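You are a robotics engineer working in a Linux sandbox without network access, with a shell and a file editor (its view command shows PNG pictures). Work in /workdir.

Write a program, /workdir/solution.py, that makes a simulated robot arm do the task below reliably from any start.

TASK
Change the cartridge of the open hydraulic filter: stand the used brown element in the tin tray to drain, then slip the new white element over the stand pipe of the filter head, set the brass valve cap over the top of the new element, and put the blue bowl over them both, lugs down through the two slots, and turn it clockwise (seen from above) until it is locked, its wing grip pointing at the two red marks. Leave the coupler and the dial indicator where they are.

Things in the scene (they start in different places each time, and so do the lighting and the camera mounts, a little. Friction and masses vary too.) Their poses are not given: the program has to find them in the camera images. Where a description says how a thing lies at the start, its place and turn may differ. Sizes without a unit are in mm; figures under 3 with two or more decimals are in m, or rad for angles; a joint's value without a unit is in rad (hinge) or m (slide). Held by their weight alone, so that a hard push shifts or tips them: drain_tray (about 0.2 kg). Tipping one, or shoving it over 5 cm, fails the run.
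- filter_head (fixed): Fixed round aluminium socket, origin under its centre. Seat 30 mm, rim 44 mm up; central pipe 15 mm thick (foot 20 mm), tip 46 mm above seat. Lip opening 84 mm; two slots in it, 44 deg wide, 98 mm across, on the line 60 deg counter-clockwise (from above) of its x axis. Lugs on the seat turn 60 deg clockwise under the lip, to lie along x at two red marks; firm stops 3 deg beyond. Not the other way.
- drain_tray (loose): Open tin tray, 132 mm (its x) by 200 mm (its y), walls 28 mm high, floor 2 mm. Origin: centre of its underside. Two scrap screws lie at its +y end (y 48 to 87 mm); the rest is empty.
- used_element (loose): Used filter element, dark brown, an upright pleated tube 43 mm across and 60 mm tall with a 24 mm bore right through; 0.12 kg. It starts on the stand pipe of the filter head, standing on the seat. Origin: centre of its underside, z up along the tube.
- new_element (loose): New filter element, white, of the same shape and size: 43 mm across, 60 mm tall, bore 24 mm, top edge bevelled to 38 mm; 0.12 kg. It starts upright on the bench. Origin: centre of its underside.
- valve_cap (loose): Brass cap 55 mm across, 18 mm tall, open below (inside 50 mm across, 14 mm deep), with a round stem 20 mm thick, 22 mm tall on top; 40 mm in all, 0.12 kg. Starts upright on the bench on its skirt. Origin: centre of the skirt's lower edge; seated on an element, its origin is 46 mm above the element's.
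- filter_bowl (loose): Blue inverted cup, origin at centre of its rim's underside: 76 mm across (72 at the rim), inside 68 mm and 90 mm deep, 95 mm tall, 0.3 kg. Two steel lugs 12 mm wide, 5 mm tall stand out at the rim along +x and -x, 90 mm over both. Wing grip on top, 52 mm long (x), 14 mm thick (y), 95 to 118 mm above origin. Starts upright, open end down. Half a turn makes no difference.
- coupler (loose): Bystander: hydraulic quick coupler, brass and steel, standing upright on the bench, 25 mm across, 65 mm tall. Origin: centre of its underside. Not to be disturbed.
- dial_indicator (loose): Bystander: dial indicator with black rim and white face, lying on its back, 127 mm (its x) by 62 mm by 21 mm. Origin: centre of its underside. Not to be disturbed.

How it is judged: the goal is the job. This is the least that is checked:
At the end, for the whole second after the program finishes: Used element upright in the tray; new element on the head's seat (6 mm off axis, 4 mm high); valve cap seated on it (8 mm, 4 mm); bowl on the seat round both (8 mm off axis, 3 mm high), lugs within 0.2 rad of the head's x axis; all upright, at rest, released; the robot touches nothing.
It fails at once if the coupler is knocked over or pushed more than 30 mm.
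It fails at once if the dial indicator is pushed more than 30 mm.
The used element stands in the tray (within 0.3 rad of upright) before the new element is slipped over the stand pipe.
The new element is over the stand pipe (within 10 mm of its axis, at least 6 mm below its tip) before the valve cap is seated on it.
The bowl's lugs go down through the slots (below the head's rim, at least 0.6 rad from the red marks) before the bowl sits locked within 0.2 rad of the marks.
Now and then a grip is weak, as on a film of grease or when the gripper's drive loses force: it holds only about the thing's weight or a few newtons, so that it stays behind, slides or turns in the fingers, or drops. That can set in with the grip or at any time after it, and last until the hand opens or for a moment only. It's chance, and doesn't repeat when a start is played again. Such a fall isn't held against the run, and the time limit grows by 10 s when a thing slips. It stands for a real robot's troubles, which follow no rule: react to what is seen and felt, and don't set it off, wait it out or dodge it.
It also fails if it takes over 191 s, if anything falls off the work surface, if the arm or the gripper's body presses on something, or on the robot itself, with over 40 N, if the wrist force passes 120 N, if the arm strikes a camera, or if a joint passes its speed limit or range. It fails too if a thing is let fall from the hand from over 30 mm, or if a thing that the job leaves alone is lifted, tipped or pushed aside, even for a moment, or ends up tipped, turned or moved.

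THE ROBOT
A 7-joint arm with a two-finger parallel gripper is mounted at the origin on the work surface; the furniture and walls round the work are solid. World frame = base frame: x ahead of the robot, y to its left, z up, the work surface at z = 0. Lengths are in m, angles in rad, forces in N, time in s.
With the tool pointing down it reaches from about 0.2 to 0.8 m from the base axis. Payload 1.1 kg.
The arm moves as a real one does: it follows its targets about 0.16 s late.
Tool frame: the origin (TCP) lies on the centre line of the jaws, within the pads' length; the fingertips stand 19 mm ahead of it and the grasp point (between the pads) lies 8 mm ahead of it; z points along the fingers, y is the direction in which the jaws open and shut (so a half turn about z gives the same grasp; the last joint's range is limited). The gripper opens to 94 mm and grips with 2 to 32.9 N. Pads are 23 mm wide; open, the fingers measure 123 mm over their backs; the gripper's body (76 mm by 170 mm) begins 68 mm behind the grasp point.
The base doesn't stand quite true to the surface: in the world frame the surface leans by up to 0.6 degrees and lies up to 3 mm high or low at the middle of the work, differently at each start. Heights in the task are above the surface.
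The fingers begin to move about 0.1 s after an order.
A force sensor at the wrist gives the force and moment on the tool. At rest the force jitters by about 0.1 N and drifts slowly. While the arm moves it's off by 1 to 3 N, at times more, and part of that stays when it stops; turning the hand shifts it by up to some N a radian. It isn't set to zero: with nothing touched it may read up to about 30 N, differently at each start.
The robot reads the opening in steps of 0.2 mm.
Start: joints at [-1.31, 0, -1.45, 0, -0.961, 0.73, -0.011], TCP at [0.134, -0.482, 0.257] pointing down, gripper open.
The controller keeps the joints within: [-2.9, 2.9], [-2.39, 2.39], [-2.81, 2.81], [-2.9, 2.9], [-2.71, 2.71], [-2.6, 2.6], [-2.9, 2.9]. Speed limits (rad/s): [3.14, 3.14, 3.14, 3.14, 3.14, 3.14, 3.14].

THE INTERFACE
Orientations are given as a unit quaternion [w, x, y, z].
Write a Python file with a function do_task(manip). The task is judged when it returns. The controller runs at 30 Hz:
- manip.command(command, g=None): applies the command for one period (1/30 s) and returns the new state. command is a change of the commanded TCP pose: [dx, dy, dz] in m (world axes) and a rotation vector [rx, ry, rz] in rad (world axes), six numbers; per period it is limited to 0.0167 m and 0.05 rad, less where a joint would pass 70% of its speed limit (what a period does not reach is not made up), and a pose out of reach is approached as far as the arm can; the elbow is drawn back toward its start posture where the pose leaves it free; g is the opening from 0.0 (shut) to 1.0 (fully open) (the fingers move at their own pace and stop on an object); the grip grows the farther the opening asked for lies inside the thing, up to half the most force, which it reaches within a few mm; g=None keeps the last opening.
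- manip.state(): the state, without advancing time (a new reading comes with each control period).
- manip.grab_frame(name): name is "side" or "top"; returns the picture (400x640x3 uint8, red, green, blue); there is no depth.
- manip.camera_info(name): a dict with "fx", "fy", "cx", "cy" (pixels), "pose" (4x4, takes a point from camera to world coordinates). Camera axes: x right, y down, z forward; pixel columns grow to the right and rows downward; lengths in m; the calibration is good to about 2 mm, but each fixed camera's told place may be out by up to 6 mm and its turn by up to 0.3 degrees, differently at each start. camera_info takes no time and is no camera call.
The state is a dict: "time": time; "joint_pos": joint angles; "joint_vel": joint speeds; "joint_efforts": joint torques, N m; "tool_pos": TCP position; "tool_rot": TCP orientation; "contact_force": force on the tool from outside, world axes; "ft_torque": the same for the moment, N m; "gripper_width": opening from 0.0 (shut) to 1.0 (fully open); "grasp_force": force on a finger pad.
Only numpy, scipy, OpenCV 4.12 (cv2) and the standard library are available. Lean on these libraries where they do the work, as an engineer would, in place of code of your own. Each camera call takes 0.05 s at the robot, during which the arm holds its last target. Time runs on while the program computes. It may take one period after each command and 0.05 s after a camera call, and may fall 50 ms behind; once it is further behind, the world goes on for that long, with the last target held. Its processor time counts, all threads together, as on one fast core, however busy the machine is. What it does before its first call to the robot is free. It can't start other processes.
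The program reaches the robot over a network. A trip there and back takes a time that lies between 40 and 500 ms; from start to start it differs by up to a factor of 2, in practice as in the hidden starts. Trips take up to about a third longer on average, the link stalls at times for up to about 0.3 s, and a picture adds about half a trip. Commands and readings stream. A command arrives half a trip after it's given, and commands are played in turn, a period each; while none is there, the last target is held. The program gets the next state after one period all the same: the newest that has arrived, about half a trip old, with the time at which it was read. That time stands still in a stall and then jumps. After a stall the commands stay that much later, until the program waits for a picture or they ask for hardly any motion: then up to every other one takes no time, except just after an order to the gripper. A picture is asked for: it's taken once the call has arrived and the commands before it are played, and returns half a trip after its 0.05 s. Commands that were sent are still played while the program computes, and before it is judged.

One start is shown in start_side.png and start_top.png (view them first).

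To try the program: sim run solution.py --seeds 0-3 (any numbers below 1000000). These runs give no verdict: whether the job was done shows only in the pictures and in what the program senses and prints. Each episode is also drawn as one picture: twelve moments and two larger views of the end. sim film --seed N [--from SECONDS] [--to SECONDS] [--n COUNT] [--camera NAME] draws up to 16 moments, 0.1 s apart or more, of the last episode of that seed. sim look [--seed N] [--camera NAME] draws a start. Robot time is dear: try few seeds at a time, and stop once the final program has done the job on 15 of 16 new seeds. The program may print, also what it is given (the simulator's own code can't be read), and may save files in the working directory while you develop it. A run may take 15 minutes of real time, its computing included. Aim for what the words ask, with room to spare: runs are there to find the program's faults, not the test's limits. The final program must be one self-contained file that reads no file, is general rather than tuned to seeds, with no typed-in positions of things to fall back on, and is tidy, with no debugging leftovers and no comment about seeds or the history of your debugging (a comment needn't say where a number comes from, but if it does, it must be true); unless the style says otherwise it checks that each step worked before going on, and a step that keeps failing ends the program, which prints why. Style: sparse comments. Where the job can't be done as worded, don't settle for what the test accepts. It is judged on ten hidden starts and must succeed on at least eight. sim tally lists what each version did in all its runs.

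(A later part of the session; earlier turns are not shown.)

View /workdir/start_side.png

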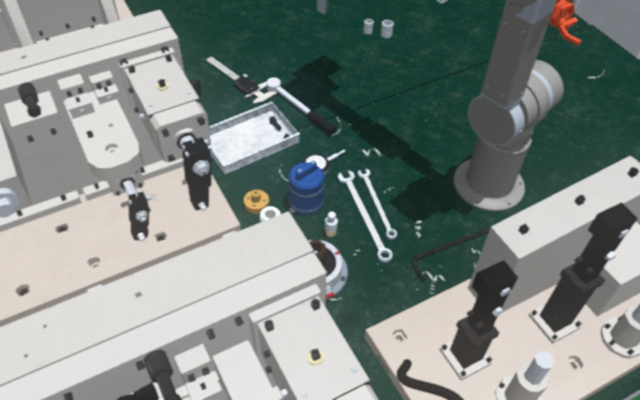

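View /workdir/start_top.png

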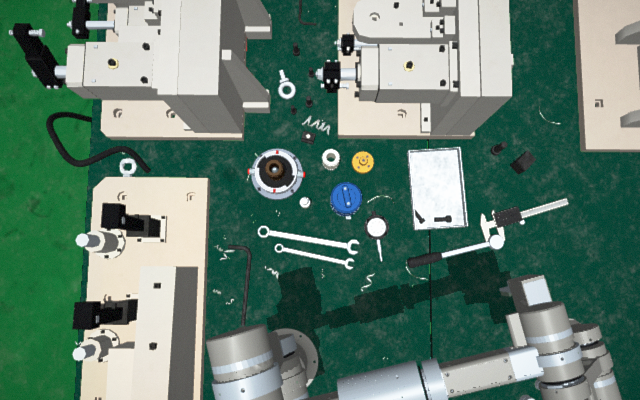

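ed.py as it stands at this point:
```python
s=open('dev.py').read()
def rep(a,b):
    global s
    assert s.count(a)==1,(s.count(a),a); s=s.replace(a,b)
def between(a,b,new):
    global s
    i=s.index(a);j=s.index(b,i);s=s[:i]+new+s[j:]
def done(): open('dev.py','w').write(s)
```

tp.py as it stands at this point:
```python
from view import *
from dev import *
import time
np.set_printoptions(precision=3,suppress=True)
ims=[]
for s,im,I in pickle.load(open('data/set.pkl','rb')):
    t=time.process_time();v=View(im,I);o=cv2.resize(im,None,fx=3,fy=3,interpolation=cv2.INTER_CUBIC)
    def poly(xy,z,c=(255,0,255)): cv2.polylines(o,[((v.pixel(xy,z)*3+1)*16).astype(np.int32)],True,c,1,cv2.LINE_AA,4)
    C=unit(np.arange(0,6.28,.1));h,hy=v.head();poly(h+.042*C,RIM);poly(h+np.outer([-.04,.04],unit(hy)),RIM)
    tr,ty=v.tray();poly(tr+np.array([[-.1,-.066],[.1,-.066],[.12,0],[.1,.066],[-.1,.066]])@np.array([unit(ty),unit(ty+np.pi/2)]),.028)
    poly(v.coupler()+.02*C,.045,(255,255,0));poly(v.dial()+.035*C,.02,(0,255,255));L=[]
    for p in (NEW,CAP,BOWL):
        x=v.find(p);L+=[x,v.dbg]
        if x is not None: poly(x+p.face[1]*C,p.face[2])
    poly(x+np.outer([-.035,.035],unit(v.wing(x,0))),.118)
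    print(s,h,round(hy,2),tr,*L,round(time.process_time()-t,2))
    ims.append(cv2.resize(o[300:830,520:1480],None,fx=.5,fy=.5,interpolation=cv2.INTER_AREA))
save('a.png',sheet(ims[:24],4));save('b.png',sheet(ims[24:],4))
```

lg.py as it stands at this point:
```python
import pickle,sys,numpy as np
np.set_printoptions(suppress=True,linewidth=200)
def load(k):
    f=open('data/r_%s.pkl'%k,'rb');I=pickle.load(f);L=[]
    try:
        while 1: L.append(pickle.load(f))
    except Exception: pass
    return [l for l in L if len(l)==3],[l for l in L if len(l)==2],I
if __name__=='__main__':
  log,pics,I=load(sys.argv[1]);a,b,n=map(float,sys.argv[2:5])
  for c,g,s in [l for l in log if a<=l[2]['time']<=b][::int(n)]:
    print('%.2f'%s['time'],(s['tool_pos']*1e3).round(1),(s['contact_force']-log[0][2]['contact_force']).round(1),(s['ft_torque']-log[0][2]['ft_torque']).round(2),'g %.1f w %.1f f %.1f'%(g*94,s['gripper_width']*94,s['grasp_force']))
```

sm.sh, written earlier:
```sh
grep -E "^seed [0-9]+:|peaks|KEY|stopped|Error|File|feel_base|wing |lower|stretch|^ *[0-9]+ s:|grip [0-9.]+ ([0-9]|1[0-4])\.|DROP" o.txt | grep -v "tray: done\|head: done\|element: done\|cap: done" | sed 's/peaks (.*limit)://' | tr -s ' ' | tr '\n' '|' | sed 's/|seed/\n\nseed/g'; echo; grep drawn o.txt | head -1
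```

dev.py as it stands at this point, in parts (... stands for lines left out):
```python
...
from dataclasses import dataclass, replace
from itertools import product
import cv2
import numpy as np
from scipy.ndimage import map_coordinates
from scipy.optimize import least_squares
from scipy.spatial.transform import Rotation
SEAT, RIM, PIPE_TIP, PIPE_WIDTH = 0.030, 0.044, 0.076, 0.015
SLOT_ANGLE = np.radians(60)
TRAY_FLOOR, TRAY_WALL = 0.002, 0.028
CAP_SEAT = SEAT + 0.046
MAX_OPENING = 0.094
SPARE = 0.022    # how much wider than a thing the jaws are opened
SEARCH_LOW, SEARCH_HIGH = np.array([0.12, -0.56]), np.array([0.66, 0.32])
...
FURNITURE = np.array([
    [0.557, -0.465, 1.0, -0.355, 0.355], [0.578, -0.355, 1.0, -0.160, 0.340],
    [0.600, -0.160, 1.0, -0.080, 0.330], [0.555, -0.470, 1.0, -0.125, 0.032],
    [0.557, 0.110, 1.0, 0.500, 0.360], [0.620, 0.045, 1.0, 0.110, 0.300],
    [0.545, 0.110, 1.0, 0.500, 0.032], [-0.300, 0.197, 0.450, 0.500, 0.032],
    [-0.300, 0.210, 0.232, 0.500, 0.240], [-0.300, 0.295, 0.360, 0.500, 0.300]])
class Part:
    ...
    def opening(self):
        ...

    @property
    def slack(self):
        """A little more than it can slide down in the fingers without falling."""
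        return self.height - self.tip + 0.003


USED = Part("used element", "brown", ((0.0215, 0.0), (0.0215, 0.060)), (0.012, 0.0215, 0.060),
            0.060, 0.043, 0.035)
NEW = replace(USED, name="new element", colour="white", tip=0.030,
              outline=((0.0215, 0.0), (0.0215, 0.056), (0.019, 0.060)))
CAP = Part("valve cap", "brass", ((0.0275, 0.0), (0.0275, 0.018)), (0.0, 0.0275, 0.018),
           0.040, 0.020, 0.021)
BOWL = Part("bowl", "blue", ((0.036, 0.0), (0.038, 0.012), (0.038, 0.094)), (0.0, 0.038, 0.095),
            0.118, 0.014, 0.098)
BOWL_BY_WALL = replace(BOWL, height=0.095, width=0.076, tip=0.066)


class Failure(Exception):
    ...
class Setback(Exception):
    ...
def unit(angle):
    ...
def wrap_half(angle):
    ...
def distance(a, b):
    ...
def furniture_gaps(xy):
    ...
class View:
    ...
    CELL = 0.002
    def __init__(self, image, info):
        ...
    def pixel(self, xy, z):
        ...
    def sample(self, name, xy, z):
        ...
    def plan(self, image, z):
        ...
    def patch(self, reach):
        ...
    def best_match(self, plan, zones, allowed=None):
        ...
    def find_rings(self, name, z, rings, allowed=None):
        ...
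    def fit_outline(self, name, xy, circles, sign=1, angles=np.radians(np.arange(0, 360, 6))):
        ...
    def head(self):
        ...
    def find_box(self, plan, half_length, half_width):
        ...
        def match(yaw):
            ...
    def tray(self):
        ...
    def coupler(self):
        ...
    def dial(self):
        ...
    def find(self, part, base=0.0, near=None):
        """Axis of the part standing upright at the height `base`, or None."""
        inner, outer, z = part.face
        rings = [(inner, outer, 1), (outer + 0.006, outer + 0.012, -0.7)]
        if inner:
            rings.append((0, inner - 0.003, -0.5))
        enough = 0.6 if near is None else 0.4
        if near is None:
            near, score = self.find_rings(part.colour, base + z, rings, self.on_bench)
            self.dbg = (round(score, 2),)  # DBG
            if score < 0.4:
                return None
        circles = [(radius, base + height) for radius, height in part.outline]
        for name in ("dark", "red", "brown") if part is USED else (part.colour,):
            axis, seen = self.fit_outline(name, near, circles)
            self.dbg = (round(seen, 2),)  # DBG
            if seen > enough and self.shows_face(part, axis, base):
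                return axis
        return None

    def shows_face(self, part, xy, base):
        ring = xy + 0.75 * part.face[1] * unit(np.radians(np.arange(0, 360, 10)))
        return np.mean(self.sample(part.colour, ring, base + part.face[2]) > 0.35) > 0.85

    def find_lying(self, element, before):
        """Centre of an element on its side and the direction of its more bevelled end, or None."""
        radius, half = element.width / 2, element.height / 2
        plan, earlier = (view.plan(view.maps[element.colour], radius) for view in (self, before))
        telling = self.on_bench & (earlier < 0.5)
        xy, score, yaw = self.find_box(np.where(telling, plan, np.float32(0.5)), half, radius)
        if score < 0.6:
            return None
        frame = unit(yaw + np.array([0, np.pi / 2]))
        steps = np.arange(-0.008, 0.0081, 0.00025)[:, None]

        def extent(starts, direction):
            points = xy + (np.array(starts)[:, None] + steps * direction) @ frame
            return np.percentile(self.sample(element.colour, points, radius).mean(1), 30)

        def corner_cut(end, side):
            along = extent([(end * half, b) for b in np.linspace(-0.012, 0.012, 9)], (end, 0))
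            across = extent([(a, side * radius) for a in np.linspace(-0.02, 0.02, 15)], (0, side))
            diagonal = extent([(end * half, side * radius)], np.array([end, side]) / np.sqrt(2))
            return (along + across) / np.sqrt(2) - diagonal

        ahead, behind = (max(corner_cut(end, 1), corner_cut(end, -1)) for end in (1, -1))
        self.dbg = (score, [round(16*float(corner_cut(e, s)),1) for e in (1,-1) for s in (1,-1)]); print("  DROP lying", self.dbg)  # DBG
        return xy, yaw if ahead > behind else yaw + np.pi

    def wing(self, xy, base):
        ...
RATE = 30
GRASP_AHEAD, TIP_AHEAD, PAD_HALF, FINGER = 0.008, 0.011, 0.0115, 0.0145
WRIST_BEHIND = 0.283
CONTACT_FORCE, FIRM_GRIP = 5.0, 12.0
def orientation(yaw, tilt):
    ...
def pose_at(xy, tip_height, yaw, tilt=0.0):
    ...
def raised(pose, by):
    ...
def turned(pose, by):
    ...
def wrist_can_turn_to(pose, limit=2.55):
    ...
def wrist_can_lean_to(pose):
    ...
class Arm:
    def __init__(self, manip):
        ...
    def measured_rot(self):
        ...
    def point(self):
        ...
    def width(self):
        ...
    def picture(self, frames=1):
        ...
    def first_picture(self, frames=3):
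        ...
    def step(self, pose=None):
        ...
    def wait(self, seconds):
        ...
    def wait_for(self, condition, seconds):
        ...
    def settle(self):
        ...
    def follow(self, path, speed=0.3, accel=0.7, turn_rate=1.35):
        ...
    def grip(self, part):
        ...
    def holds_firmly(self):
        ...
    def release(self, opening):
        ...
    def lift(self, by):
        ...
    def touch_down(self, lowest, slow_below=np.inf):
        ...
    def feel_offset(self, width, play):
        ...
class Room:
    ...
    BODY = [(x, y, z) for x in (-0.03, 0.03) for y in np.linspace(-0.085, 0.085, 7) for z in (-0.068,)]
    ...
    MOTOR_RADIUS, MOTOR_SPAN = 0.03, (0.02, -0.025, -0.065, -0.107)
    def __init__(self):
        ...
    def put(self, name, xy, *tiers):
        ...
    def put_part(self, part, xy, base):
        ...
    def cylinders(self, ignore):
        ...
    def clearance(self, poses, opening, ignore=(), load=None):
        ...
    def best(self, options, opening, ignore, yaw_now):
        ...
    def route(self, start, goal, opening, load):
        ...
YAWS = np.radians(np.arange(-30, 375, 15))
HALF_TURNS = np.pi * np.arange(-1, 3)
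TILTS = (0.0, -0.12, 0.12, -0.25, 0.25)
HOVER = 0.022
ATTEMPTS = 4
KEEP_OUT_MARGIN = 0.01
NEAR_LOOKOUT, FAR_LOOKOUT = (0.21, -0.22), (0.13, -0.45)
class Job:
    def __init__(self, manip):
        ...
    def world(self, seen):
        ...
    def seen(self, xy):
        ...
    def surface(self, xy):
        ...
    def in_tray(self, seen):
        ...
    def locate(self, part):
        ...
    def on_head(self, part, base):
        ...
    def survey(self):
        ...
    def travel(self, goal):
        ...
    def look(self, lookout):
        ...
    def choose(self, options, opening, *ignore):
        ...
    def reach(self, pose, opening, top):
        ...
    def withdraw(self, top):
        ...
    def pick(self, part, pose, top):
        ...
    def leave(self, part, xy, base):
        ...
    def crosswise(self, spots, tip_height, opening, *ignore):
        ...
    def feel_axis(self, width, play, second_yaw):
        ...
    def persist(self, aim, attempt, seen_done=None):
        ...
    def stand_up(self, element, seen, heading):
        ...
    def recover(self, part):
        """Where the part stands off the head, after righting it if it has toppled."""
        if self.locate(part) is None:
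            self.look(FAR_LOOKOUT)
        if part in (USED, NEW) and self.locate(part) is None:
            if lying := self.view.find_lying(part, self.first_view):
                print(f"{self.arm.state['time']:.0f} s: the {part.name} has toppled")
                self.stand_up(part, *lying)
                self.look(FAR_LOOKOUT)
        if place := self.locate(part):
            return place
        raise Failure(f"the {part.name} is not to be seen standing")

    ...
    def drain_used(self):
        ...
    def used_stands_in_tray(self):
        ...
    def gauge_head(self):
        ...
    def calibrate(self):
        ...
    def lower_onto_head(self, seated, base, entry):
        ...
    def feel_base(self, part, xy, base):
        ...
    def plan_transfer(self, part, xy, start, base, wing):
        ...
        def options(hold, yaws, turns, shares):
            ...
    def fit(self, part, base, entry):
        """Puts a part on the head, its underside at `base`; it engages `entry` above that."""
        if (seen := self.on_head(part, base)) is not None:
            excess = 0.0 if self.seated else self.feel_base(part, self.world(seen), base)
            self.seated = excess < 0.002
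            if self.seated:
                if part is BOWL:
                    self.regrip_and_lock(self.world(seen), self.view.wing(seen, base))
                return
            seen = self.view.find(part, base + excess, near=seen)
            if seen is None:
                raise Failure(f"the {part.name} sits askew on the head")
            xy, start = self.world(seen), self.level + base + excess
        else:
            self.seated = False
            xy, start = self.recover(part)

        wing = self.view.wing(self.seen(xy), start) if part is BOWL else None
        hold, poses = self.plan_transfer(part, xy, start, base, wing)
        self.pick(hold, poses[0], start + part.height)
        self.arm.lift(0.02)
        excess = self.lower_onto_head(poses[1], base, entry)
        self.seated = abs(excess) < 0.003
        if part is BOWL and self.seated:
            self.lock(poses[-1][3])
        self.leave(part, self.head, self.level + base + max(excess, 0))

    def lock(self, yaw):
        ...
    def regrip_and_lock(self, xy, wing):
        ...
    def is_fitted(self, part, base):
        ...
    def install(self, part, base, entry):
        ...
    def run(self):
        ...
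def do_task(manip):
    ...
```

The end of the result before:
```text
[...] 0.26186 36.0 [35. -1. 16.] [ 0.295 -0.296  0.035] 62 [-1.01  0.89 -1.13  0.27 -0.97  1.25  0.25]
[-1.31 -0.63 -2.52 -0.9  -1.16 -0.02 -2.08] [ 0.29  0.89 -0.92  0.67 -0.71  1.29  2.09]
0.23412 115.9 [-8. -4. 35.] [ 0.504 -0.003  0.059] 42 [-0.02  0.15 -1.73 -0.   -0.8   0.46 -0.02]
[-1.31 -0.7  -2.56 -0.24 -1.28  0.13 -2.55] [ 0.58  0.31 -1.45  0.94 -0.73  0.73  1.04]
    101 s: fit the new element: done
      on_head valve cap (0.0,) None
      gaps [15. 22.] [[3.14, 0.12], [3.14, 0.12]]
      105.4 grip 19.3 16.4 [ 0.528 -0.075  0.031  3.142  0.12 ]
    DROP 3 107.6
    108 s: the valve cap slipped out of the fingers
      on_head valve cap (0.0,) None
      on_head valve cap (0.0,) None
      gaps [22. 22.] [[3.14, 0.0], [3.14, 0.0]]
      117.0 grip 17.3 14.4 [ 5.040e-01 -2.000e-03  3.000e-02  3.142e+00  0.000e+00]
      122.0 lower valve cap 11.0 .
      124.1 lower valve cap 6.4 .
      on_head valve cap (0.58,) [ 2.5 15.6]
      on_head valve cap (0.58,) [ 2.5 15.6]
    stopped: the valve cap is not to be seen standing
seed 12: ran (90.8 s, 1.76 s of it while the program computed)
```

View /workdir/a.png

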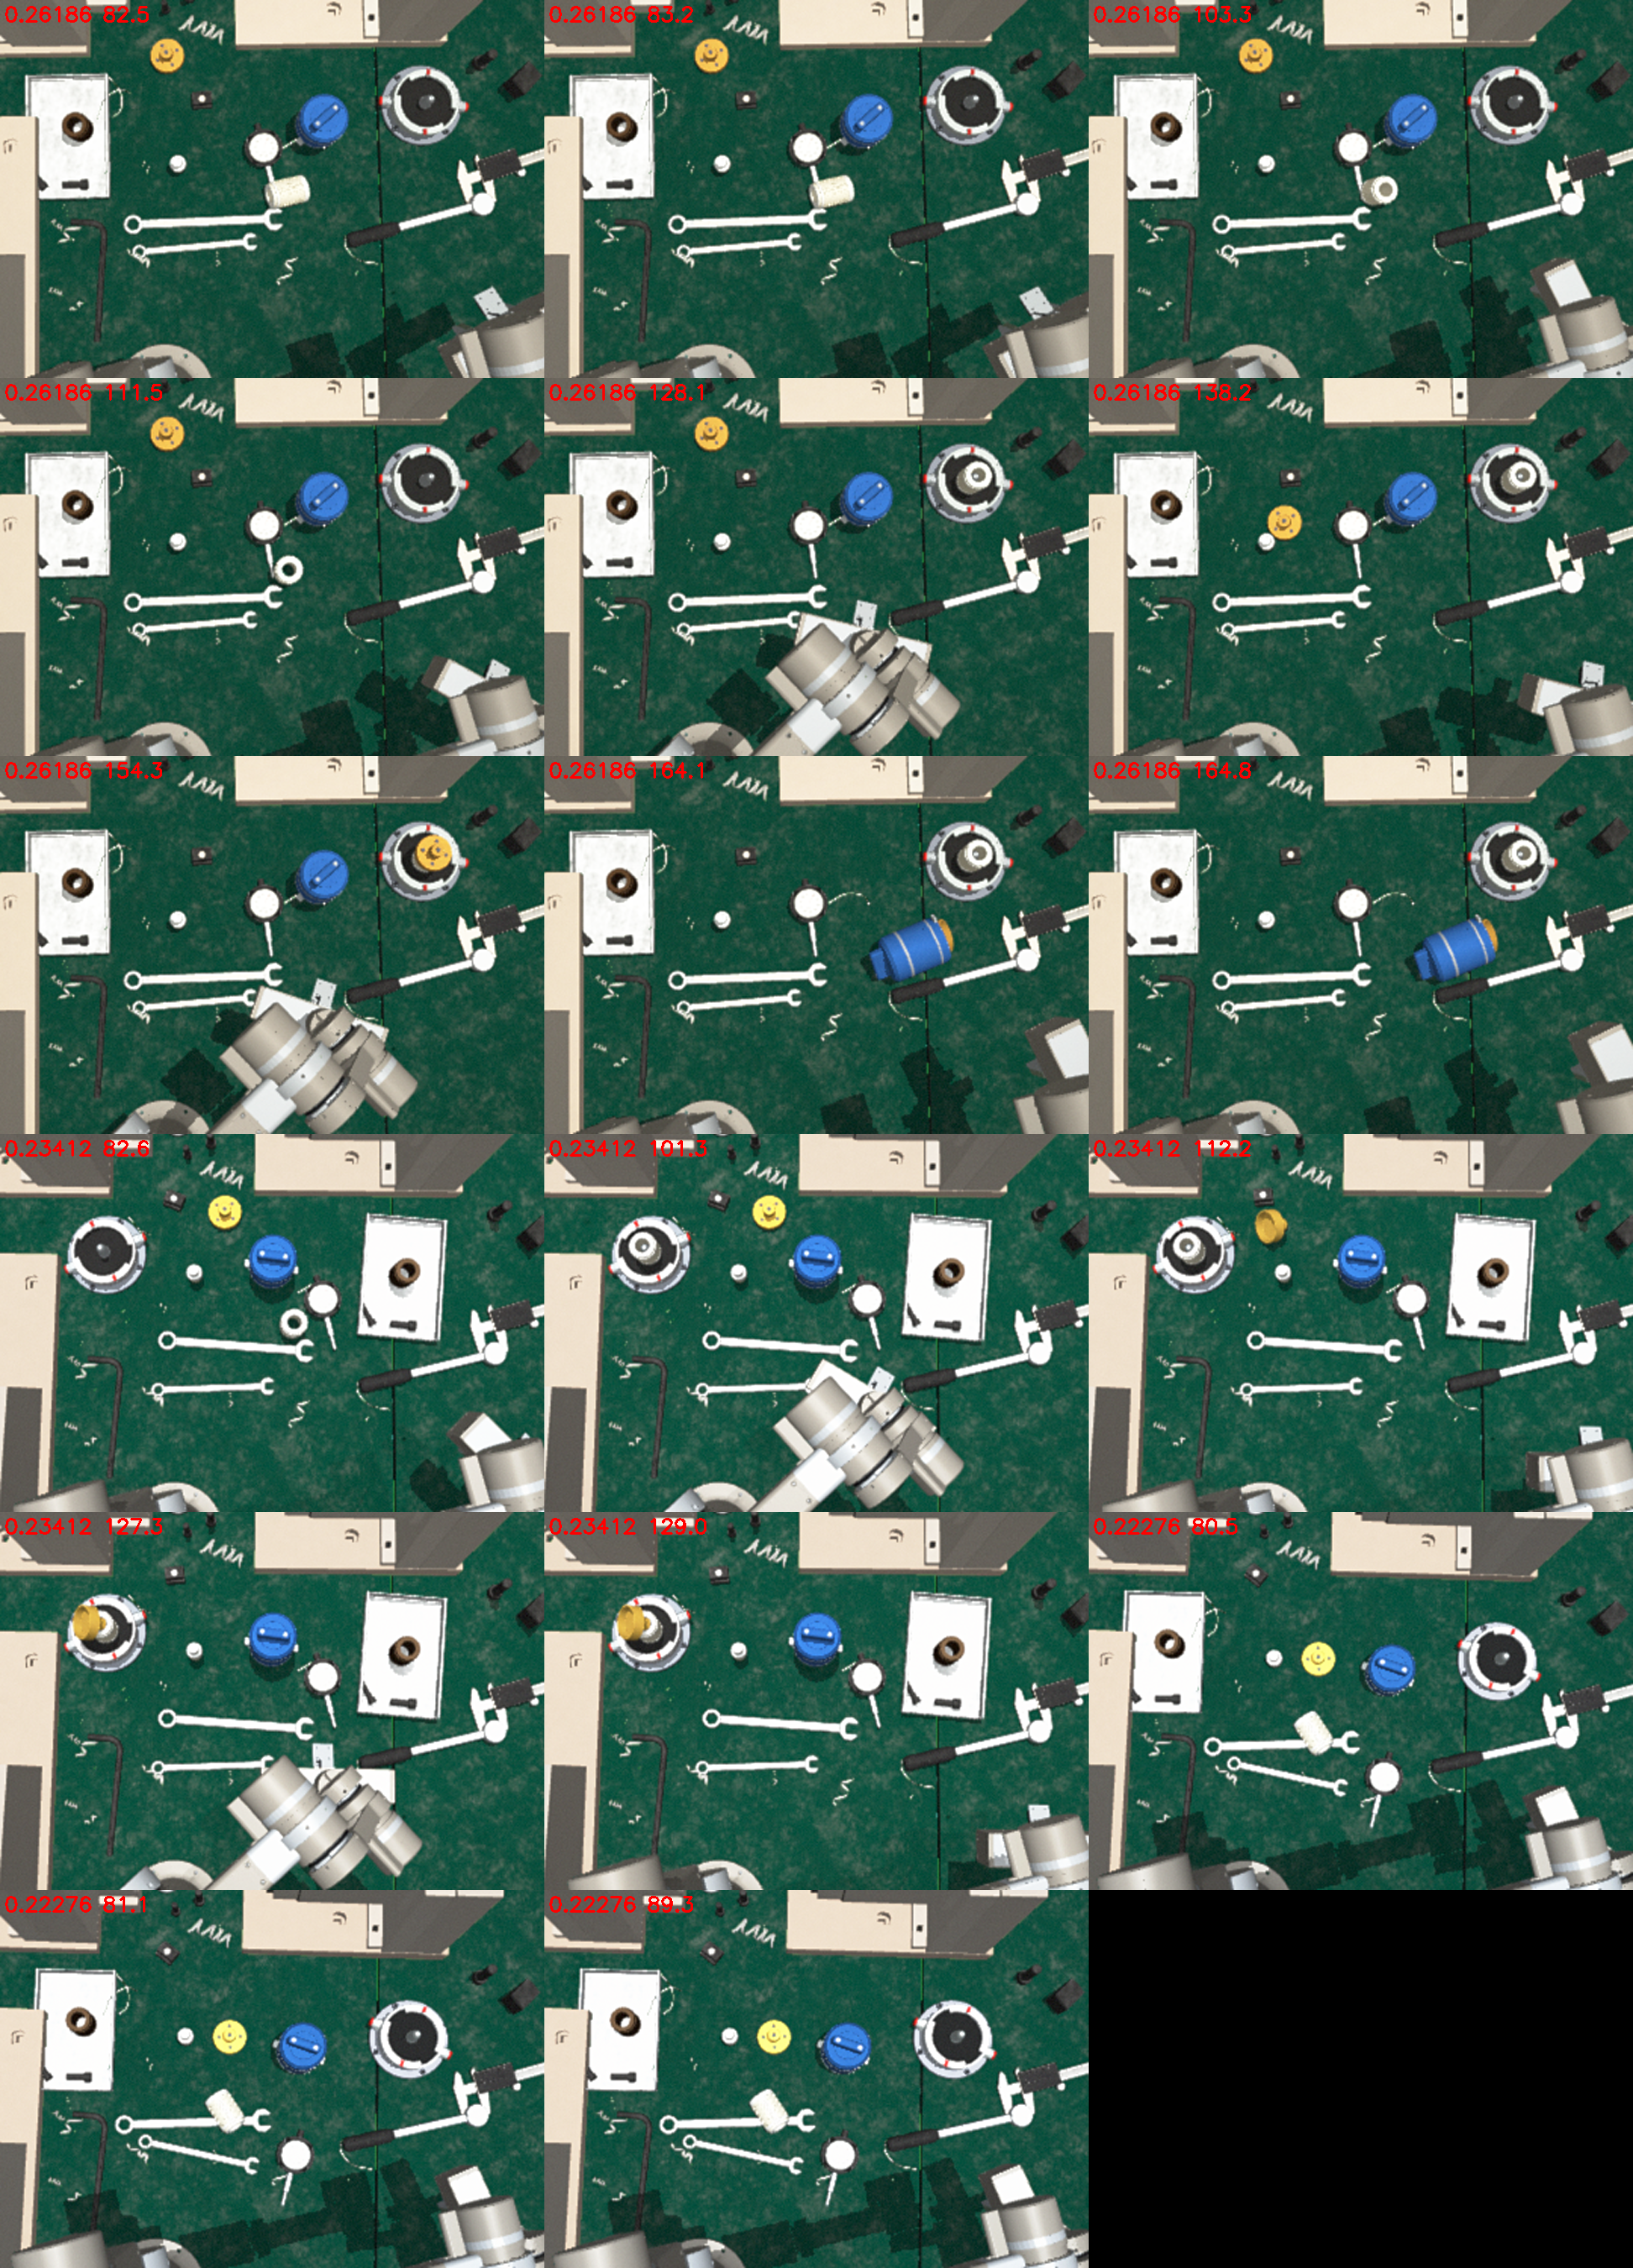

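```bash
cd /workdir; python3 - <<'E'
from ed import *
between('USED = Part(','CAP = Part','''USED = Part("used element", "brown", ((0.0215, 0.0), (0.0215, 0.056), (0.019, 0.060)),
            (0.012, 0.0215, 0.060), 0.060, 0.043, 0.035)
NEW = replace(USED, name="new element", colour="white", tip=0.030)
''')
rep('def find_lying(self, element, before):','def find_lying(self, element, before, hand):')
rep('''        telling = self.on_bench & (earlier < 0.5)
''','''        telling = self.on_bench & (earlier < 0.5) & (np.linalg.norm(self.grid - hand, axis=-1) > 0.17)
''')
rep('find_lying(part, self.first_view)','find_lying(part, self.first_view, FAR_LOOKOUT)')
rep('            if score < 0.4:\n','            if score < (0.4 if inner else 0.75):\n')
rep('''        excess = self.lower_onto_head(poses[1], base, entry)
''','''        excess = self.lower_onto_head(poses[1], base, entry)
        if excess > max(hold.slack, entry - 0.007):
            self.arm.follow(raised(self.arm.pose, HOVER), 0.08)
            self.travel(raised(poses[0], hold.slack))
            self.arm.touch_down(poses[0][2] - 0.003, poses[0][2] + 0.004)
            raise Setback(f"the {part.name} would not go on and was put back")
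''')
done()
E
python3 tp.py | grep -c None; python3 - <<'E'
from lg import load
from dev import *
_,pics,I=load('0.23412')
for t,im in pics:
    if 100<t<115:
        v=View(im,I);x,sc=v.find_rings('brass',.018,[(0,.0275,1),(.0335,.0395,-.7)]);print(t,sc,v.fit_outline('brass',x,CAP.outline),v.find(CAP))
E
cat > hook2.py <<'E'
_low=Job.lower_onto_head;_once=set()
def _bad(s,seated,base,entry):
    n=s.arm.load.name
    if n not in _once:
        _once.add(n)
        if n=='bowl': seated=turned(seated,-.5)
        if n=='new element' and 'HOOK' not in globals(): seated=seated+[.012,0,0,0,0]
    return _low(s,seated,base,entry)
Job.lower_onto_head=_bad
E
cat dev.py hook2.py harness.py > t.py; sim run t.py --seeds 3 > o.txt; sh sm.sh;  sed -i "s/done=set()/done={2,3}/" hook.py; cat dev.py hook.py harness.py > t.py; sim run t.py --seeds 12 > o.txt; sh sm.sh
```

```text
0
101.275 0.9547119736671448 (array([ 0.53574017, -0.07359957]), 1.0) [ 0.53574017 -0.07359957]
112.225 0.9255280494689941 (array([ 0.51201791, -0.00090917]), 0.7833333333333333) [ 0.51201791 -0.00090917]
seed 3: ran (142.29 s, 1.03 s of it while the program computed)| {'wrist_N': 56.91, 'joint_speed': 0.6}| KEY 0.23851| stretch (0.9996-0.0004j) level -3.0 rise 1.3| 54.9 lower new element 45.1 .| 58.0 lower new element 43.6 .| 62.6 lower new element 0.3 .| 77.8 lower valve cap 0.5 .| 94.5 lower bowl 13.7 .| 97.0 lower bowl 9.5 .| 99.3 lower bowl 10.3 .| 101.6 lower bowl 10.3 .| 103.9 lower bowl 10.3 .| feel_base 8.6| 122.6 lower bowl 81.1 .| 124.9 lower bowl 81.0 .| 127.2 lower bowl 81.2 .| 129.5 lower bowl 81.1 .| 131.6 lower bowl 80.7 .| 137 s: the bowl would not go on and was put back| stopped: the bowl is not to be seen standing|
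seed 3 drawn, picture: /workdir/pics/film_38_3.png
seed 12: ran (123.36 s, 1.38 s of it while the program computed)| {'wrist_N': 20.09, 'joint_speed': 0.65}| KEY 0.22276| DROP u 15.9| 17 s: the used element slipped out of the fingers| stretch (0.9996+0.0038j) level 2.4 rise None| DROP n 59.0| 60 s: the new element slipped out of the fingers| 76.6 lower new element 2.8 .| 90.8 lower valve cap 1.8 .| 99 s: the bowl slipped out of the fingers| 116.3 lower bowl 1.9 .| wing -0.002| 122 s: fit the bowl: done|
seed 12 drawn, picture: /workdir/pics/film_39_12.png
```

```bash
cd /workdir; sed -i 's/score < (0.4 if inner else 0.75)/score < 0.4/' dev.py; grep -v '# DBG' dev.py > solution.py; grep -n dbg solution.py; awk 'length>110' solution.py; sed -n '/^# -* moving/,$p' solution.py
```

```text
# ---------------------------------------------------------------- moving
# A pose is (x, y, z, yaw, tilt): the grasp point, the heading of the tool's x axis, and the
# lean about the jaw axis.

RATE = 30
GRASP_AHEAD, TIP_AHEAD, PAD_HALF, FINGER = 0.008, 0.011, 0.0115, 0.0145
WRIST_BEHIND = 0.283
CONTACT_FORCE, FIRM_GRIP = 5.0, 12.0


def orientation(yaw, tilt):
    yaw, tilt = np.broadcast_arrays(yaw, tilt)
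    return Rotation.from_euler("ZYX", np.stack([yaw, tilt, np.full(yaw.shape, np.pi)], axis=-1))


def pose_at(xy, tip_height, yaw, tilt=0.0):
    """The pose that has the lowest edge of the fingertips at `tip_height`."""
    return np.r_[xy, tip_height + TIP_AHEAD * np.cos(tilt) + PAD_HALF * abs(np.sin(tilt)), yaw, tilt]


def raised(pose, by):
    return pose + [0, 0, by, 0, 0]


def turned(pose, by):
    return pose + [0, 0, 0, by, 0]


def wrist_can_turn_to(pose, limit=2.55):
    return abs(np.pi + np.arctan2(pose[1], pose[0]) - pose[3]) < limit


def wrist_can_lean_to(pose):
    """Whether a strongly leaning hand keeps the wrist off the base and its last joint in range."""
    wrist = pose[:2] + WRIST_BEHIND * np.sin(pose[4]) * unit(pose[3])
    return np.linalg.norm(wrist) > 0.24 and wrist_can_turn_to(pose, 1.9)


class Arm:
    def __init__(self, manip):
        self.manip = manip
        self.state = manip.state()
        self.tcp, self.rot = np.array(self.state["tool_pos"]), self.measured_rot()
        x_axis = self.rot.apply([1, 0, 0])
        self.pose = np.r_[self.point(), np.arctan2(x_axis[1], x_axis[0]) % (2 * np.pi), 0.0]
        self.opening = MAX_OPENING
        self.trip = 0.3
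        self.load = None

    def measured_rot(self):
        return Rotation.from_quat(np.roll(self.state["tool_rot"], -1))

    def point(self):
        return self.state["tool_pos"] + self.measured_rot().apply([0, 0, GRASP_AHEAD])

    def width(self):
        return self.state["gripper_width"] * MAX_OPENING

    def picture(self, frames=1):
        images = [self.manip.grab_frame("top") for _ in range(frames)]
        self.state = self.manip.state()
        return np.mean(images, axis=0)

    def first_picture(self, frames=3):
        """A picture with less noise; how long it takes tells the delay of the link."""
        began = self.state["time"]
        image = self.picture(frames)
        self.trip = np.clip(((self.state["time"] - began) / frames - 0.05) / 1.5, 0.15, 0.6)
        return image

    def step(self, pose=None):
        if pose is not None:
            self.pose = np.array(pose, float)
        rot = orientation(*self.pose[3:])
        tcp = self.pose[:3] - rot.apply([0, 0, GRASP_AHEAD])
        change = np.r_[tcp - self.tcp, (rot * self.rot.inv()).as_rotvec()]
        self.state = self.manip.command(change, self.opening / MAX_OPENING)
        self.tcp, self.rot = tcp, rot
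        if self.load and self.width() < 0.6 * self.load.width:
            part, self.load = self.load, None
            raise Setback(f"the {part.name} slipped out of the fingers")

    def wait(self, seconds):
        """Holds still for that long by the robot's clock too; returns the mean wrist force."""
        until, forces = self.state["time"] + seconds, []
        while self.state["time"] < until or len(forces) < seconds * RATE:
            self.step()
            forces.append(self.state["contact_force"])
        return np.mean(forces, axis=0)

    def wait_for(self, condition, seconds):
        until = self.state["time"] + seconds
        while not condition() and self.state["time"] < until:
            self.step()

    def settle(self):
        self.wait(self.trip + 0.2)
        self.wait_for(lambda: np.abs(self.state["joint_vel"]).max() < 0.015
                      and distance(self.point(), self.pose[:3]) < 0.002, 1.0)

    def follow(self, path, speed=0.3, accel=0.7, turn_rate=1.35):
        """Runs through the poses of `path` with a smooth start and stop."""
        path = np.vstack([self.pose, path])
        legs = np.diff(path, axis=0)
        metres, radians = np.linalg.norm(legs[:, :3], axis=1), np.linalg.norm(legs[:, 3:], axis=1)
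        clock = np.r_[0, np.cumsum(np.maximum(metres / speed, radians / turn_rate) + 1e-9)]
        ramp = min(speed / accel, np.sqrt(clock[-1] * speed / accel))
        times = np.arange(0.5 / RATE, max(clock[-1] + ramp, 0.15), 1 / RATE)
        pace = np.sin(np.pi / 2 * np.minimum(np.minimum(times, times[::-1]) / ramp, 1)) ** 2
        for t in np.cumsum(pace) / pace.sum() * clock[-1]:
            self.step([np.interp(t, clock, column) for column in path.T])

    def grip(self, part):
        """Closes on the part, and takes hold afresh if the grip is felt to be weak."""
        self.settle()
        for tries_left in (2, 1, 0):
            self.opening = max(part.width - 0.025, 0.0)
            self.wait_for(lambda: self.width() < part.width + 0.003, 1.6)
            self.wait(0.25)
            if abs(self.width() - part.width) > 0.005:
                raise Setback(f"the fingers stopped at {1000 * self.width():.0f} mm on the {part.name}")
            if self.holds_firmly() or not tries_left:
                break
            self.release(part.opening)
        self.load = part

    def holds_firmly(self):
        return self.state["grasp_force"] > FIRM_GRIP

    def release(self, opening):
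        self.load, self.opening = None, opening
        self.wait_for(lambda: self.width() > opening - 0.003, 2.0)

    def lift(self, by):
        """Lifts slowly, since the arm swerves when it starts fast."""
        start = self.pose[2]
        self.follow(raised(self.pose, by), 0.045)
        if not self.holds_firmly():
            part = self.load
            self.touch_down(start, start + 0.003)
            raise Setback(f"the grip on the {part.name} went weak")

    def touch_down(self, lowest, slow_below=np.inf):
        """Lowers until something bears; returns the grasp point's height there, or None."""
        self.settle()
        rest = self.wait(0.15)[2]
        pressed, deadline = [], np.inf
        while self.state["time"] < deadline:
            speed = np.interp(self.pose[2] - slow_below, [0, 0.004], [0.007, 0.02])
            self.step(raised(self.pose, max(-speed / RATE, lowest - self.pose[2])))
            if self.pose[2] < lowest + 1e-6:
                deadline = min(deadline, self.state["time"] + self.trip + 0.7)
            bears = self.state["contact_force"][2] - rest > CONTACT_FORCE
            pressed = pressed + [self.point()[2]] if bears else []
            if len(set(pressed)) == 2:
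                self.follow(raised(self.pose, pressed[0] - self.pose[2]))
                return pressed[0]
        return None

    def feel_offset(self, width, play):
        """Closes gently on a fixed round thing and centres the jaws on it."""
        self.settle()
        rest, wide = self.wait(0.15), self.opening
        axis = unit(self.pose[3] + np.pi / 2)
        middles, deadline = [], self.state["time"] + 5
        while len(middles) < 3:
            self.opening = max(self.opening - 0.022 / RATE, width - 0.006)
            read_at = self.state["time"]
            self.step()
            if self.state["time"] == read_at:
                continue
            push = (self.state["contact_force"] - rest)[:2] @ axis
            middle = (self.point() - self.pose[:3])[:2] @ axis
            if abs(push) > 2.0:
                middles.append(middle + np.sign(push) * (max(self.width() - width, 0) / 2 + play))
            elif self.state["grasp_force"] > 2.0 and self.width() < width + 0.004:
                middles.append(middle)
            elif self.width() < width - 0.004 or read_at > deadline:
                raise Setback("felt nothing firm between the fingers")
            else:
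                middles = []
        self.opening = wide
        self.wait(0.2)
        self.follow(self.pose + np.r_[np.median(middles) * axis, 0, 0, 0])


class Room:
    """Keeps the hand, the wrist and the load clear of the furniture and of the things."""
    BODY = [(x, y, z) for x in (-0.03, 0.03) for y in np.linspace(-0.085, 0.085, 7) for z in (-0.068,)]
    BODY += [(0, -0.085, -0.068), (0, 0.085, -0.068), (-0.06, -0.02, -0.075), (-0.06, 0.02, -0.075)]
    MOTOR_RADIUS, MOTOR_SPAN = 0.03, (0.02, -0.025, -0.065, -0.107)

    def __init__(self):
        self.things = {}

    def put(self, name, xy, *tiers):
        """Enters a thing as upright cylinders, each given as (radius, height of its top)."""
        self.things[name] = [(*xy, *tier) for tier in tiers]

    def put_part(self, part, xy, base):
        radius, shoulder = part.face[1:]
        self.put(part.name, xy, (radius, base + shoulder), (0.7 * radius, base + part.height))

    def cylinders(self, ignore):
        return np.array([c for name, tiers in self.things.items() if name not in ignore for c in tiers])

    def clearance(self, poses, opening, ignore=(), load=None):
        """The narrowest gap at each pose."""
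        poses = np.atleast_2d(poses)
        back = opening / 2 + FINGER
        hand = self.BODY + list(product((-PAD_HALF, PAD_HALF), (-back, 0, back), (TIP_AHEAD,)))
        rot = orientation(poses[:, 3], poses[:, 4]).as_matrix()
        parts = [np.einsum("nij,pj->npi", rot, np.array(hand))]
        heading = np.arctan2(poses[:, 1], poses[:, 0])
        for side in self.MOTOR_SPAN:
            edge = np.c_[self.MOTOR_RADIUS * unit(heading) + side * unit(heading + np.pi / 2),
                         np.full(len(poses), -self.MOTOR_RADIUS)]
            parts.append((edge - WRIST_BEHIND * rot[:, :, 2])[:, None])
        if load:
            rim = np.c_[(load.face[1] + 0.007) * unit(np.arange(8) * np.pi / 4),
                        np.full(8, 0.018 - load.slack - load.tip - TIP_AHEAD)]
            parts.append(np.broadcast_to(rim, (len(poses), 8, 3)))
        points = poses[:, None, :3] + np.concatenate(parts, axis=1)
        x, y, radius, top = self.cylinders(ignore).T
        level = np.hypot(points[..., 0, None] - x, points[..., 1, None] - y) - radius
        level = np.concatenate([level, furniture_gaps(points)], axis=-1)
        return np.maximum(level, points[..., 2, None] - np.r_[top, FURNITURE[:, 4]]).min(axis=(1, 2))

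    def best(self, options, opening, ignore, yaw_now):
        """The roomiest of these lists of poses and its gap; little lean and turn are preferred."""
        options = np.array([o for o in options if all(map(wrist_can_turn_to, o))])
        gaps = self.clearance(options.reshape(-1, 5), opening, ignore).reshape(len(options), -1)
        turn = np.abs(np.diff(options[..., 3], prepend=yaw_now)).sum(1)
        gaps = np.minimum(gaps, 0.022)
        merit = gaps.min(1) + gaps.mean(1) - 0.03 * np.abs(options[..., 4]).max(1) - 0.002 * turn
        choice = merit.argmax()
        return options[choice], gaps[choice].min()

    def route(self, start, goal, opening, load):
        """A path up, across and down; it bows aside where that is roomier or spares the things."""
        u = np.linspace(0, 1, 21)[:, None]
        ends = self.clearance([raised(start, 0.03), goal], opening, load=load).min()
        x, y, radius, _ = self.cylinders(("head", "stack")).T
        span = distance(start[:2], goal[:2])
        best_cost, best_path = np.inf, None
        for lift, bow in product((0, 0.025, 0.05, 0.08, 0.11), (0, -0.04, 0.04, 0.08, 0.13, 0.19)):
            path = start + u * (goal - start)
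            path[:, 3:] = start[3:] + u * u * (3 - 2 * u) * (goal - start)[3:]
            path[:, 0] -= bow * (1 - np.abs(2 * u[:, 0] - 1) ** 3)
            path[:, 2] = max(start[2], goal[2]) + lift
            if bow and np.linalg.norm(path[:, :2], axis=1).min() < 0.25:
                continue
            gap = self.clearance(path, opening, load=load)
            cost = np.hypot(span, 2 * bow) + 2 * lift + 200 * max(min(ends, 0.018) - gap.min(), 0)
            cost += 40 * np.maximum(0.018 - gap, 0).mean()
            if load:
                below = np.hypot(path[:, :1] - x, path[:, 1:2] - y) - radius - load.face[1]
                cost += 4 * lift + 1.5 * np.clip(1 - below.min(1) / 0.025, 0, 1).mean()
            if cost < best_cost:
                best_cost, best_path = cost, path
        return best_path


# ---------------------------------------------------------------- the job

YAWS = np.radians(np.arange(-30, 375, 15))
HALF_TURNS = np.pi * np.arange(-1, 3)
TILTS = (0.0, -0.12, 0.12, -0.25, 0.25)
HOVER = 0.022
ATTEMPTS = 4
KEEP_OUT_MARGIN = 0.01
NEAR_LOOKOUT, FAR_LOOKOUT = (0.21, -0.22), (0.13, -0.45)


class Job:
    def __init__(self, manip):
        self.arm, self.room = Arm(manip), Room()
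        self.camera = manip.camera_info("top")
        self.view = self.first_view = View(self.arm.first_picture(), self.camera)
        self.head_seen, self.head_yaw = self.view.head()
        self.head = self.head_seen.copy()
        self.stretch = 1 + 0j
        self.level, self.slope = 0.0, np.zeros(2)
        self.bystanders = {"coupler": (self.view.coupler(), (0.017, 0.068)),
                           "dial": (self.view.dial(), (0.036, 0.024))}
        self.tray_seen, self.tray_yaw = self.view.tray()
        self.loose = [NEW, CAP, BOWL]
        self.last_seen = {}     # of the parts not touched since
        self.drained = None     # where the hand stood the used element, and the bench's rise there
        self.seated = False     # whether the part being fitted was felt at its proper height
        self.stack = (0.0215, SEAT + USED.height)
        for part in self.loose:
            if self.view.find(part) is None:
                raise Failure(f"the {part.name} is not to be seen")
        self.survey()

    def world(self, seen):
        offset = complex(*(seen - self.head_seen)) * self.stretch
        return self.head + [offset.real, offset.imag]

    def seen(self, xy):
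        offset = complex(*(xy - self.head)) / self.stretch
        return self.head_seen + [offset.real, offset.imag]

    def surface(self, xy):
        return self.level + self.slope @ (xy - self.head)

    def in_tray(self, seen):
        along, across = unit(self.tray_yaw + np.array([0, np.pi / 2])) @ (seen - self.tray_seen)
        return abs(along) < 0.09 and abs(across) < 0.056

    def locate(self, part):
        """Axis and base height of a part that stands on the bench or in the tray, or None."""
        seen = self.view.find(part)
        if seen is None:
            seen = self.last_seen.get(part.name)
        if seen is None:
            return None
        self.last_seen[part.name] = seen
        xy = self.world(seen)
        return xy, self.surface(xy) + TRAY_FLOOR * self.in_tray(seen)

    def on_head(self, part, base):
        seen = self.view.find(part, base, near=self.head_seen)
        return seen if seen is not None and distance(seen, self.head_seen) < 0.009 else None

    def survey(self):
        self.room.put("head", self.head, (0.054, RIM), (0.07, 0.03))
        self.room.put("stack", self.head, self.stack)
        for name, (seen, tier) in self.bystanders.items():
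            self.room.put(name, self.world(seen), tier)
        for part in self.loose:
            if place := self.locate(part):
                self.room.put_part(part, *place)

    def travel(self, goal):
        arm = self.arm
        path = self.room.route(arm.pose, goal, max(arm.opening, arm.width()), arm.load)
        speed, accel = (0.2, 0.5) if arm.load else (0.33, 0.9)
        for leg in (path[:1], path, [goal]):
            if np.abs(leg - arm.pose).max() > 1e-4:
                arm.follow(leg, speed, accel)

    def look(self, lookout):
        """Takes the arm out of the camera's way and looks at the work again."""
        self.travel(np.r_[lookout, max(self.arm.pose[2], 0.14), np.clip(self.arm.pose[3], 2.0, 3.6), 0])
        self.arm.wait(0.15)
        self.view = View(self.arm.picture(), self.camera)
        self.survey()

    def choose(self, options, opening, *ignore):
        poses, gap = self.room.best(options, opening, ignore, self.arm.pose[3])
        if gap < -KEEP_OUT_MARGIN:
            raise Failure("there is no room for the hand")
        return poses

    def reach(self, pose, opening, top):
        """Brings the open fingers down round a thing whose top is at `top`."""
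        self.arm.opening = opening
        self.travel(pose_at(pose[:2], top + HOVER, *pose[3:]))
        self.arm.follow(pose, 0.1)

    def withdraw(self, top):
        clear = pose_at(self.arm.pose[:2], top + HOVER, *self.arm.pose[3:])
        if clear[2] > self.arm.pose[2]:
            self.arm.follow(clear, 0.15)

    def pick(self, part, pose, top):
        self.last_seen.pop(part.name, None)
        self.reach(pose, part.opening, top)
        self.arm.grip(part)
        self.room.things.pop(part.name, None)

    def leave(self, part, xy, base):
        self.arm.release(self.arm.load.opening)
        self.room.put_part(part, xy, base)
        self.withdraw(base + part.height)

    def crosswise(self, spots, tip_height, opening, *ignore):
        """Two poses a quarter turn apart at one of the spots, with room to turn between them."""
        options = [[pose_at(xy, tip_height, yaw + side * k * np.pi / 6) for k in range(4)]
                   for xy, yaw, side in product(spots, YAWS, (-1, 1))]
        return self.choose(options, opening, *ignore)[[0, -1]]

    def feel_axis(self, width, play, second_yaw):
        arm = self.arm
        arm.feel_offset(width, play)
        arm.follow(turned(arm.pose, second_yaw - arm.pose[3]))
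        arm.feel_offset(width, play)
        self.head = arm.pose[:2].copy()
        self.survey()

    def persist(self, aim, attempt, seen_done=None):
        """Repeats a step until a new look shows it done or, lacking such a test, it goes through."""
        arm = self.arm
        for _ in range(ATTEMPTS):
            try:
                attempt()
                done = True
            except Setback as setback:
                print(f"{arm.state['time']:.0f} s: {setback}")
                arm.release(min(max(arm.width() + SPARE, arm.opening), MAX_OPENING))
                arm.follow(raised(arm.pose, 0.05), 0.15)
                done = False
            if seen_done:
                self.look(NEAR_LOOKOUT if done else FAR_LOOKOUT)
                done = seen_done()
            if done:
                print(f"{arm.state['time']:.0f} s: {aim}: done")
                return
        raise Failure(f"{aim}: not done after {ATTEMPTS} tries")

    def stand_up(self, element, seen, heading):
        """Rights a toppled element with a quarter turn of the hand about the jaw axis."""
        arm, xy = self.arm, self.world(seen) + 0.005 * unit(heading)
        floor = self.surface(xy) + TRAY_FLOOR * self.in_tray(seen)
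        options = []
        for k, lean, turn in product(range(-2, 3), (0.45, 0.8), np.arange(-3, 3.1, 0.5)):
            yaw, side = heading + k * np.pi, (-1) ** k
            poses = [pose_at(xy, floor + 0.006, yaw, side * lean),
                     np.r_[xy, floor + element.height / 2 + 0.005, yaw + turn, side * (lean - np.pi / 2)]]
            if all(map(wrist_can_lean_to, poses)):
                options.append(poses)
        if not options:
            raise Failure(f"the toppled {element.name} lies where the hand cannot right it")
        lying, standing = self.choose(options, element.opening, element.name)
        arm.opening = element.opening
        self.travel(np.r_[xy, 0.1, lying[3], 0])
        arm.follow(np.r_[xy, 0.08, lying[3:]], turn_rate=0.7)
        arm.follow(lying, 0.08)
        arm.grip(element)
        arm.lift(0.035)
        arm.follow(np.r_[arm.pose[:3], standing[3:]], turn_rate=0.7)
        arm.touch_down(standing[2] - 0.01, standing[2] + 0.008)
        arm.release(element.opening)
        self.withdraw(floor + element.height)
        arm.follow(np.r_[arm.pose[:4], 0], turn_rate=0.7)
        self.room.put_part(element, xy, floor)

    def recover(self, part):
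        """Where the part stands off the head, after righting it if it has toppled."""
        if self.locate(part) is None:
            self.look(FAR_LOOKOUT)
        if part in (USED, NEW) and self.locate(part) is None:
            if lying := self.view.find_lying(part, self.first_view, FAR_LOOKOUT):
                print(f"{self.arm.state['time']:.0f} s: the {part.name} has toppled")
                self.stand_up(part, *lying)
                self.look(FAR_LOOKOUT)
        if place := self.locate(part):
            return place
        raise Failure(f"the {part.name} is not to be seen standing")

    # The used element

    def drain_used(self):
        arm = self.arm
        self.drained = None
        on_pipe = self.view.shows_face(USED, self.head_seen, SEAT)
        if on_pipe:
            first, second = self.crosswise([self.head], self.level + SEAT + USED.tip, 0.084, "stack", "head")
            self.reach(first, 0.084, SEAT + USED.height)
            self.feel_axis(USED.width, 0.003, second[3])
            arm.grip(USED)
            base = SEAT
        else:
            xy, base = self.recover(USED)
            options = [[pose_at(xy, base + USED.tip, yaw)] for yaw in YAWS]
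            self.room.put_part(USED, xy, base)
            self.pick(USED, self.choose(options, USED.opening, USED.name)[0], base + USED.height)
        hang = arm.point()[2] - base
        self.stack = (0.01, PIPE_TIP)
        self.room.put("stack", self.head, self.stack)
        arm.lift(PIPE_TIP - SEAT if on_pipe else 0.02)
        arm.follow(raised(arm.pose, USED.slack), 0.08)

        along, across = unit(self.tray_yaw + np.array([0, np.pi / 2]))
        spots = [self.world(self.tray_seen + a * along + b * across)
                 for b, a in product((0, -0.014, 0.014, -0.028, 0.028), (-0.01, -0.035))]
        spot = max(spots, key=lambda xy: min(furniture_gaps(xy).min(), 0.05))
        first, second = self.crosswise([spot], TRAY_FLOOR + hang - TIP_AHEAD, USED.opening)
        self.travel(raised(first, TRAY_WALL + USED.slack))
        arm.follow(raised(first, USED.slack), 0.1)
        height = arm.touch_down(first[2] - 0.01, first[2] + 0.008)
        arm.release(USED.opening)

        # A second squeeze, crosswise to the first, leaves the element on the tool's axis.
        arm.follow(second)
        arm.grip(USED)
        xy = arm.point()[:2]
        self.drained = xy, (height - first[2] if height and on_pipe else None)
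        self.leave(USED, xy, TRAY_FLOOR)

    def used_stands_in_tray(self):
        seen = self.view.find(USED, TRAY_FLOOR)
        return seen is not None and self.in_tray(seen)

    def gauge_head(self):
        """Feels the height of the seat and the axis of the bare stand pipe."""
        arm, opening = self.arm, 0.036
        first, second = self.crosswise([self.head], PIPE_TIP - 0.02, opening, "stack", "head")
        self.reach(pose_at(self.head, SEAT + 0.017, first[3]), opening, PIPE_TIP)
        height = arm.touch_down(SEAT + TIP_AHEAD - 0.01, SEAT + TIP_AHEAD + 0.006)
        if height is None or height > SEAT + TIP_AHEAD + 0.009:
            raise Setback("the seat of the filter head is not where it was seen")
        self.level = height - TIP_AHEAD - SEAT
        arm.follow(raised(first, self.level), 0.1)
        arm.opening = 0.03
        self.feel_axis(PIPE_WIDTH, 0.0, second[3])
        self.withdraw(self.level + PIPE_TIP)

    def calibrate(self):
        """Takes the picture's turn and scale and the bench's slope from the element in the tray."""
        if self.drained:
            xy, rise = self.drained
            line = xy - self.head
            stretch = complex(*line) / complex(*(self.view.find(USED, TRAY_FLOOR) - self.head_seen))
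            if abs(stretch - 1) < 0.025:
                self.stretch = stretch
            if rise is not None and abs(rise) < 0.013 * np.linalg.norm(line):
                self.slope = rise * line / (line @ line)
        self.survey()

    # The parts that go on the head

    def lower_onto_head(self, seated, base, entry):
        """Lowers the load, trying round about where it catches; returns how high it stays."""
        arm = self.arm
        self.travel(raised(seated, self.stack[1] - base + arm.load.slack))
        for shift in [np.zeros(2), *0.004 * unit(seated[3] + np.radians([0, 180, 90, 270]))]:
            arm.follow(np.r_[seated[:2] + shift, arm.pose[2:]], 0.05)
            height = arm.touch_down(seated[2] - 0.005, seated[2] + 0.004)
            excess = arm.pose[2] - seated[2]
            if height is None or excess < entry - 0.007:
                break
            arm.follow(raised(arm.pose, 0.003), 0.05)
        return excess

    def feel_base(self, part, xy, base):
        """Touches the top of a part on the head; returns how far above `base` it stands."""
        top = self.level + base + part.height
        opening = 0.024 if part is NEW else 0.0
        pose, = self.choose([[pose_at(xy, top, yaw)] for yaw in YAWS], opening, "stack", part.name)
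        self.reach(raised(pose, 0.02), opening, top + 0.005)
        height = self.arm.touch_down(pose[2] - 0.006, pose[2] + 0.016)
        self.arm.follow(raised(pose, 0.035), 0.15)
        if height is None:
            raise Setback(f"felt no {part.name} on the head")
        return height - pose[2]

    def plan_transfer(self, part, xy, start, base, wing):
        """How to hold the part, and the poses for taking, seating and, if need be, locking it."""
        def options(hold, yaws, turns, shares):
            return [[pose_at(xy, start + hold.tip, yaw, tilt)]
                    + [pose_at(self.head, self.level + base + hold.tip, yaw + turn - share * SLOT_ANGLE, tilt)
                       for share in shares]
                    for yaw, turn, tilt in product(yaws, turns, TILTS)]

        hold, ignore = part, (part.name, "stack")
        if part is BOWL:
            turns = wrap_half(self.head_yaw + SLOT_ANGLE - wing) + np.pi * np.arange(-1, 2)
            choices = options(hold, wing + HALF_TURNS, turns, (0, 0.5, 1))
            if self.room.best(choices, hold.opening, ignore, self.arm.pose[3])[1] < 0.003:
                hold = BOWL_BY_WALL
                choices = options(hold, YAWS, turns, (0, 0.5, 1))
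        else:
            choices = options(hold, YAWS, (0, -0.7, 0.7, -1.4, 1.4), (0,))
        return hold, self.choose(choices, hold.opening, *ignore)

    def fit(self, part, base, entry):
        """Puts a part on the head, its underside at `base`; it engages `entry` above that."""
        if (seen := self.on_head(part, base)) is not None:
            excess = 0.0 if self.seated else self.feel_base(part, self.world(seen), base)
            self.seated = excess < 0.002
            if self.seated:
                if part is BOWL:
                    self.regrip_and_lock(self.world(seen), self.view.wing(seen, base))
                return
            seen = self.view.find(part, base + excess, near=seen)
            if seen is None:
                raise Failure(f"the {part.name} sits askew on the head")
            xy, start = self.world(seen), self.level + base + excess
        else:
            self.seated = False
            xy, start = self.recover(part)

        wing = self.view.wing(self.seen(xy), start) if part is BOWL else None
        hold, poses = self.plan_transfer(part, xy, start, base, wing)
        self.pick(hold, poses[0], start + part.height)
        self.arm.lift(0.02)
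        excess = self.lower_onto_head(poses[1], base, entry)
        if excess > max(hold.slack, entry - 0.007):
            self.arm.follow(raised(self.arm.pose, HOVER), 0.08)
            self.travel(raised(poses[0], hold.slack))
            self.arm.touch_down(poses[0][2] - 0.003, poses[0][2] + 0.004)
            raise Setback(f"the {part.name} would not go on and was put back")
        self.seated = abs(excess) < 0.003
        if part is BOWL and self.seated:
            self.lock(poses[-1][3])
        self.leave(part, self.head, self.level + base + max(excess, 0))

    def lock(self, yaw):
        self.arm.follow(turned(self.arm.pose, yaw - self.arm.pose[3]), turn_rate=0.6)
        self.arm.settle()

    def regrip_and_lock(self, xy, wing):
        seat, left = self.level + SEAT, wrap_half(wing - self.head_yaw)
        options = [[pose_at(xy, seat + BOWL.tip, yaw - share * left, tilt) for share in (0, 0.5, 1)]
                   for yaw, tilt in product(wing + HALF_TURNS, TILTS)]
        poses = self.choose(options, BOWL.opening, BOWL.name, "stack")
        self.pick(BOWL, poses[0], seat + BOWL.height)
        self.lock(poses[-1][3])
        self.leave(BOWL, self.head, seat)

    def is_fitted(self, part, base):
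        seen = self.on_head(part, base)
        if seen is None or not self.seated:
            return False
        return part is not BOWL or abs(wrap_half(self.view.wing(seen, base) - self.head_yaw)) < 0.1

    def install(self, part, base, entry):
        self.seated = False
        self.persist(f"fit the {part.name}", lambda: self.fit(part, base, entry),
                     lambda: self.is_fitted(part, base))
        self.loose.remove(part)
        self.room.things.pop(part.name, None)
        self.stack = (part.face[1], base + part.height)
        self.room.put("stack", self.head, self.stack)

    def run(self):
        self.persist("stand the used element in the tray", self.drain_used, self.used_stands_in_tray)
        self.persist("gauge the filter head", self.gauge_head)
        self.calibrate()
        self.install(NEW, SEAT, PIPE_TIP - SEAT)
        self.install(CAP, CAP_SEAT, SEAT + NEW.height - CAP_SEAT)
        self.install(BOWL, SEAT, RIM - SEAT)


def do_task(manip):
    cv2.setNumThreads(1)
    try:
        Job(manip).run()
    except Failure as failure:
        print(f"stopped: {failure}")
```

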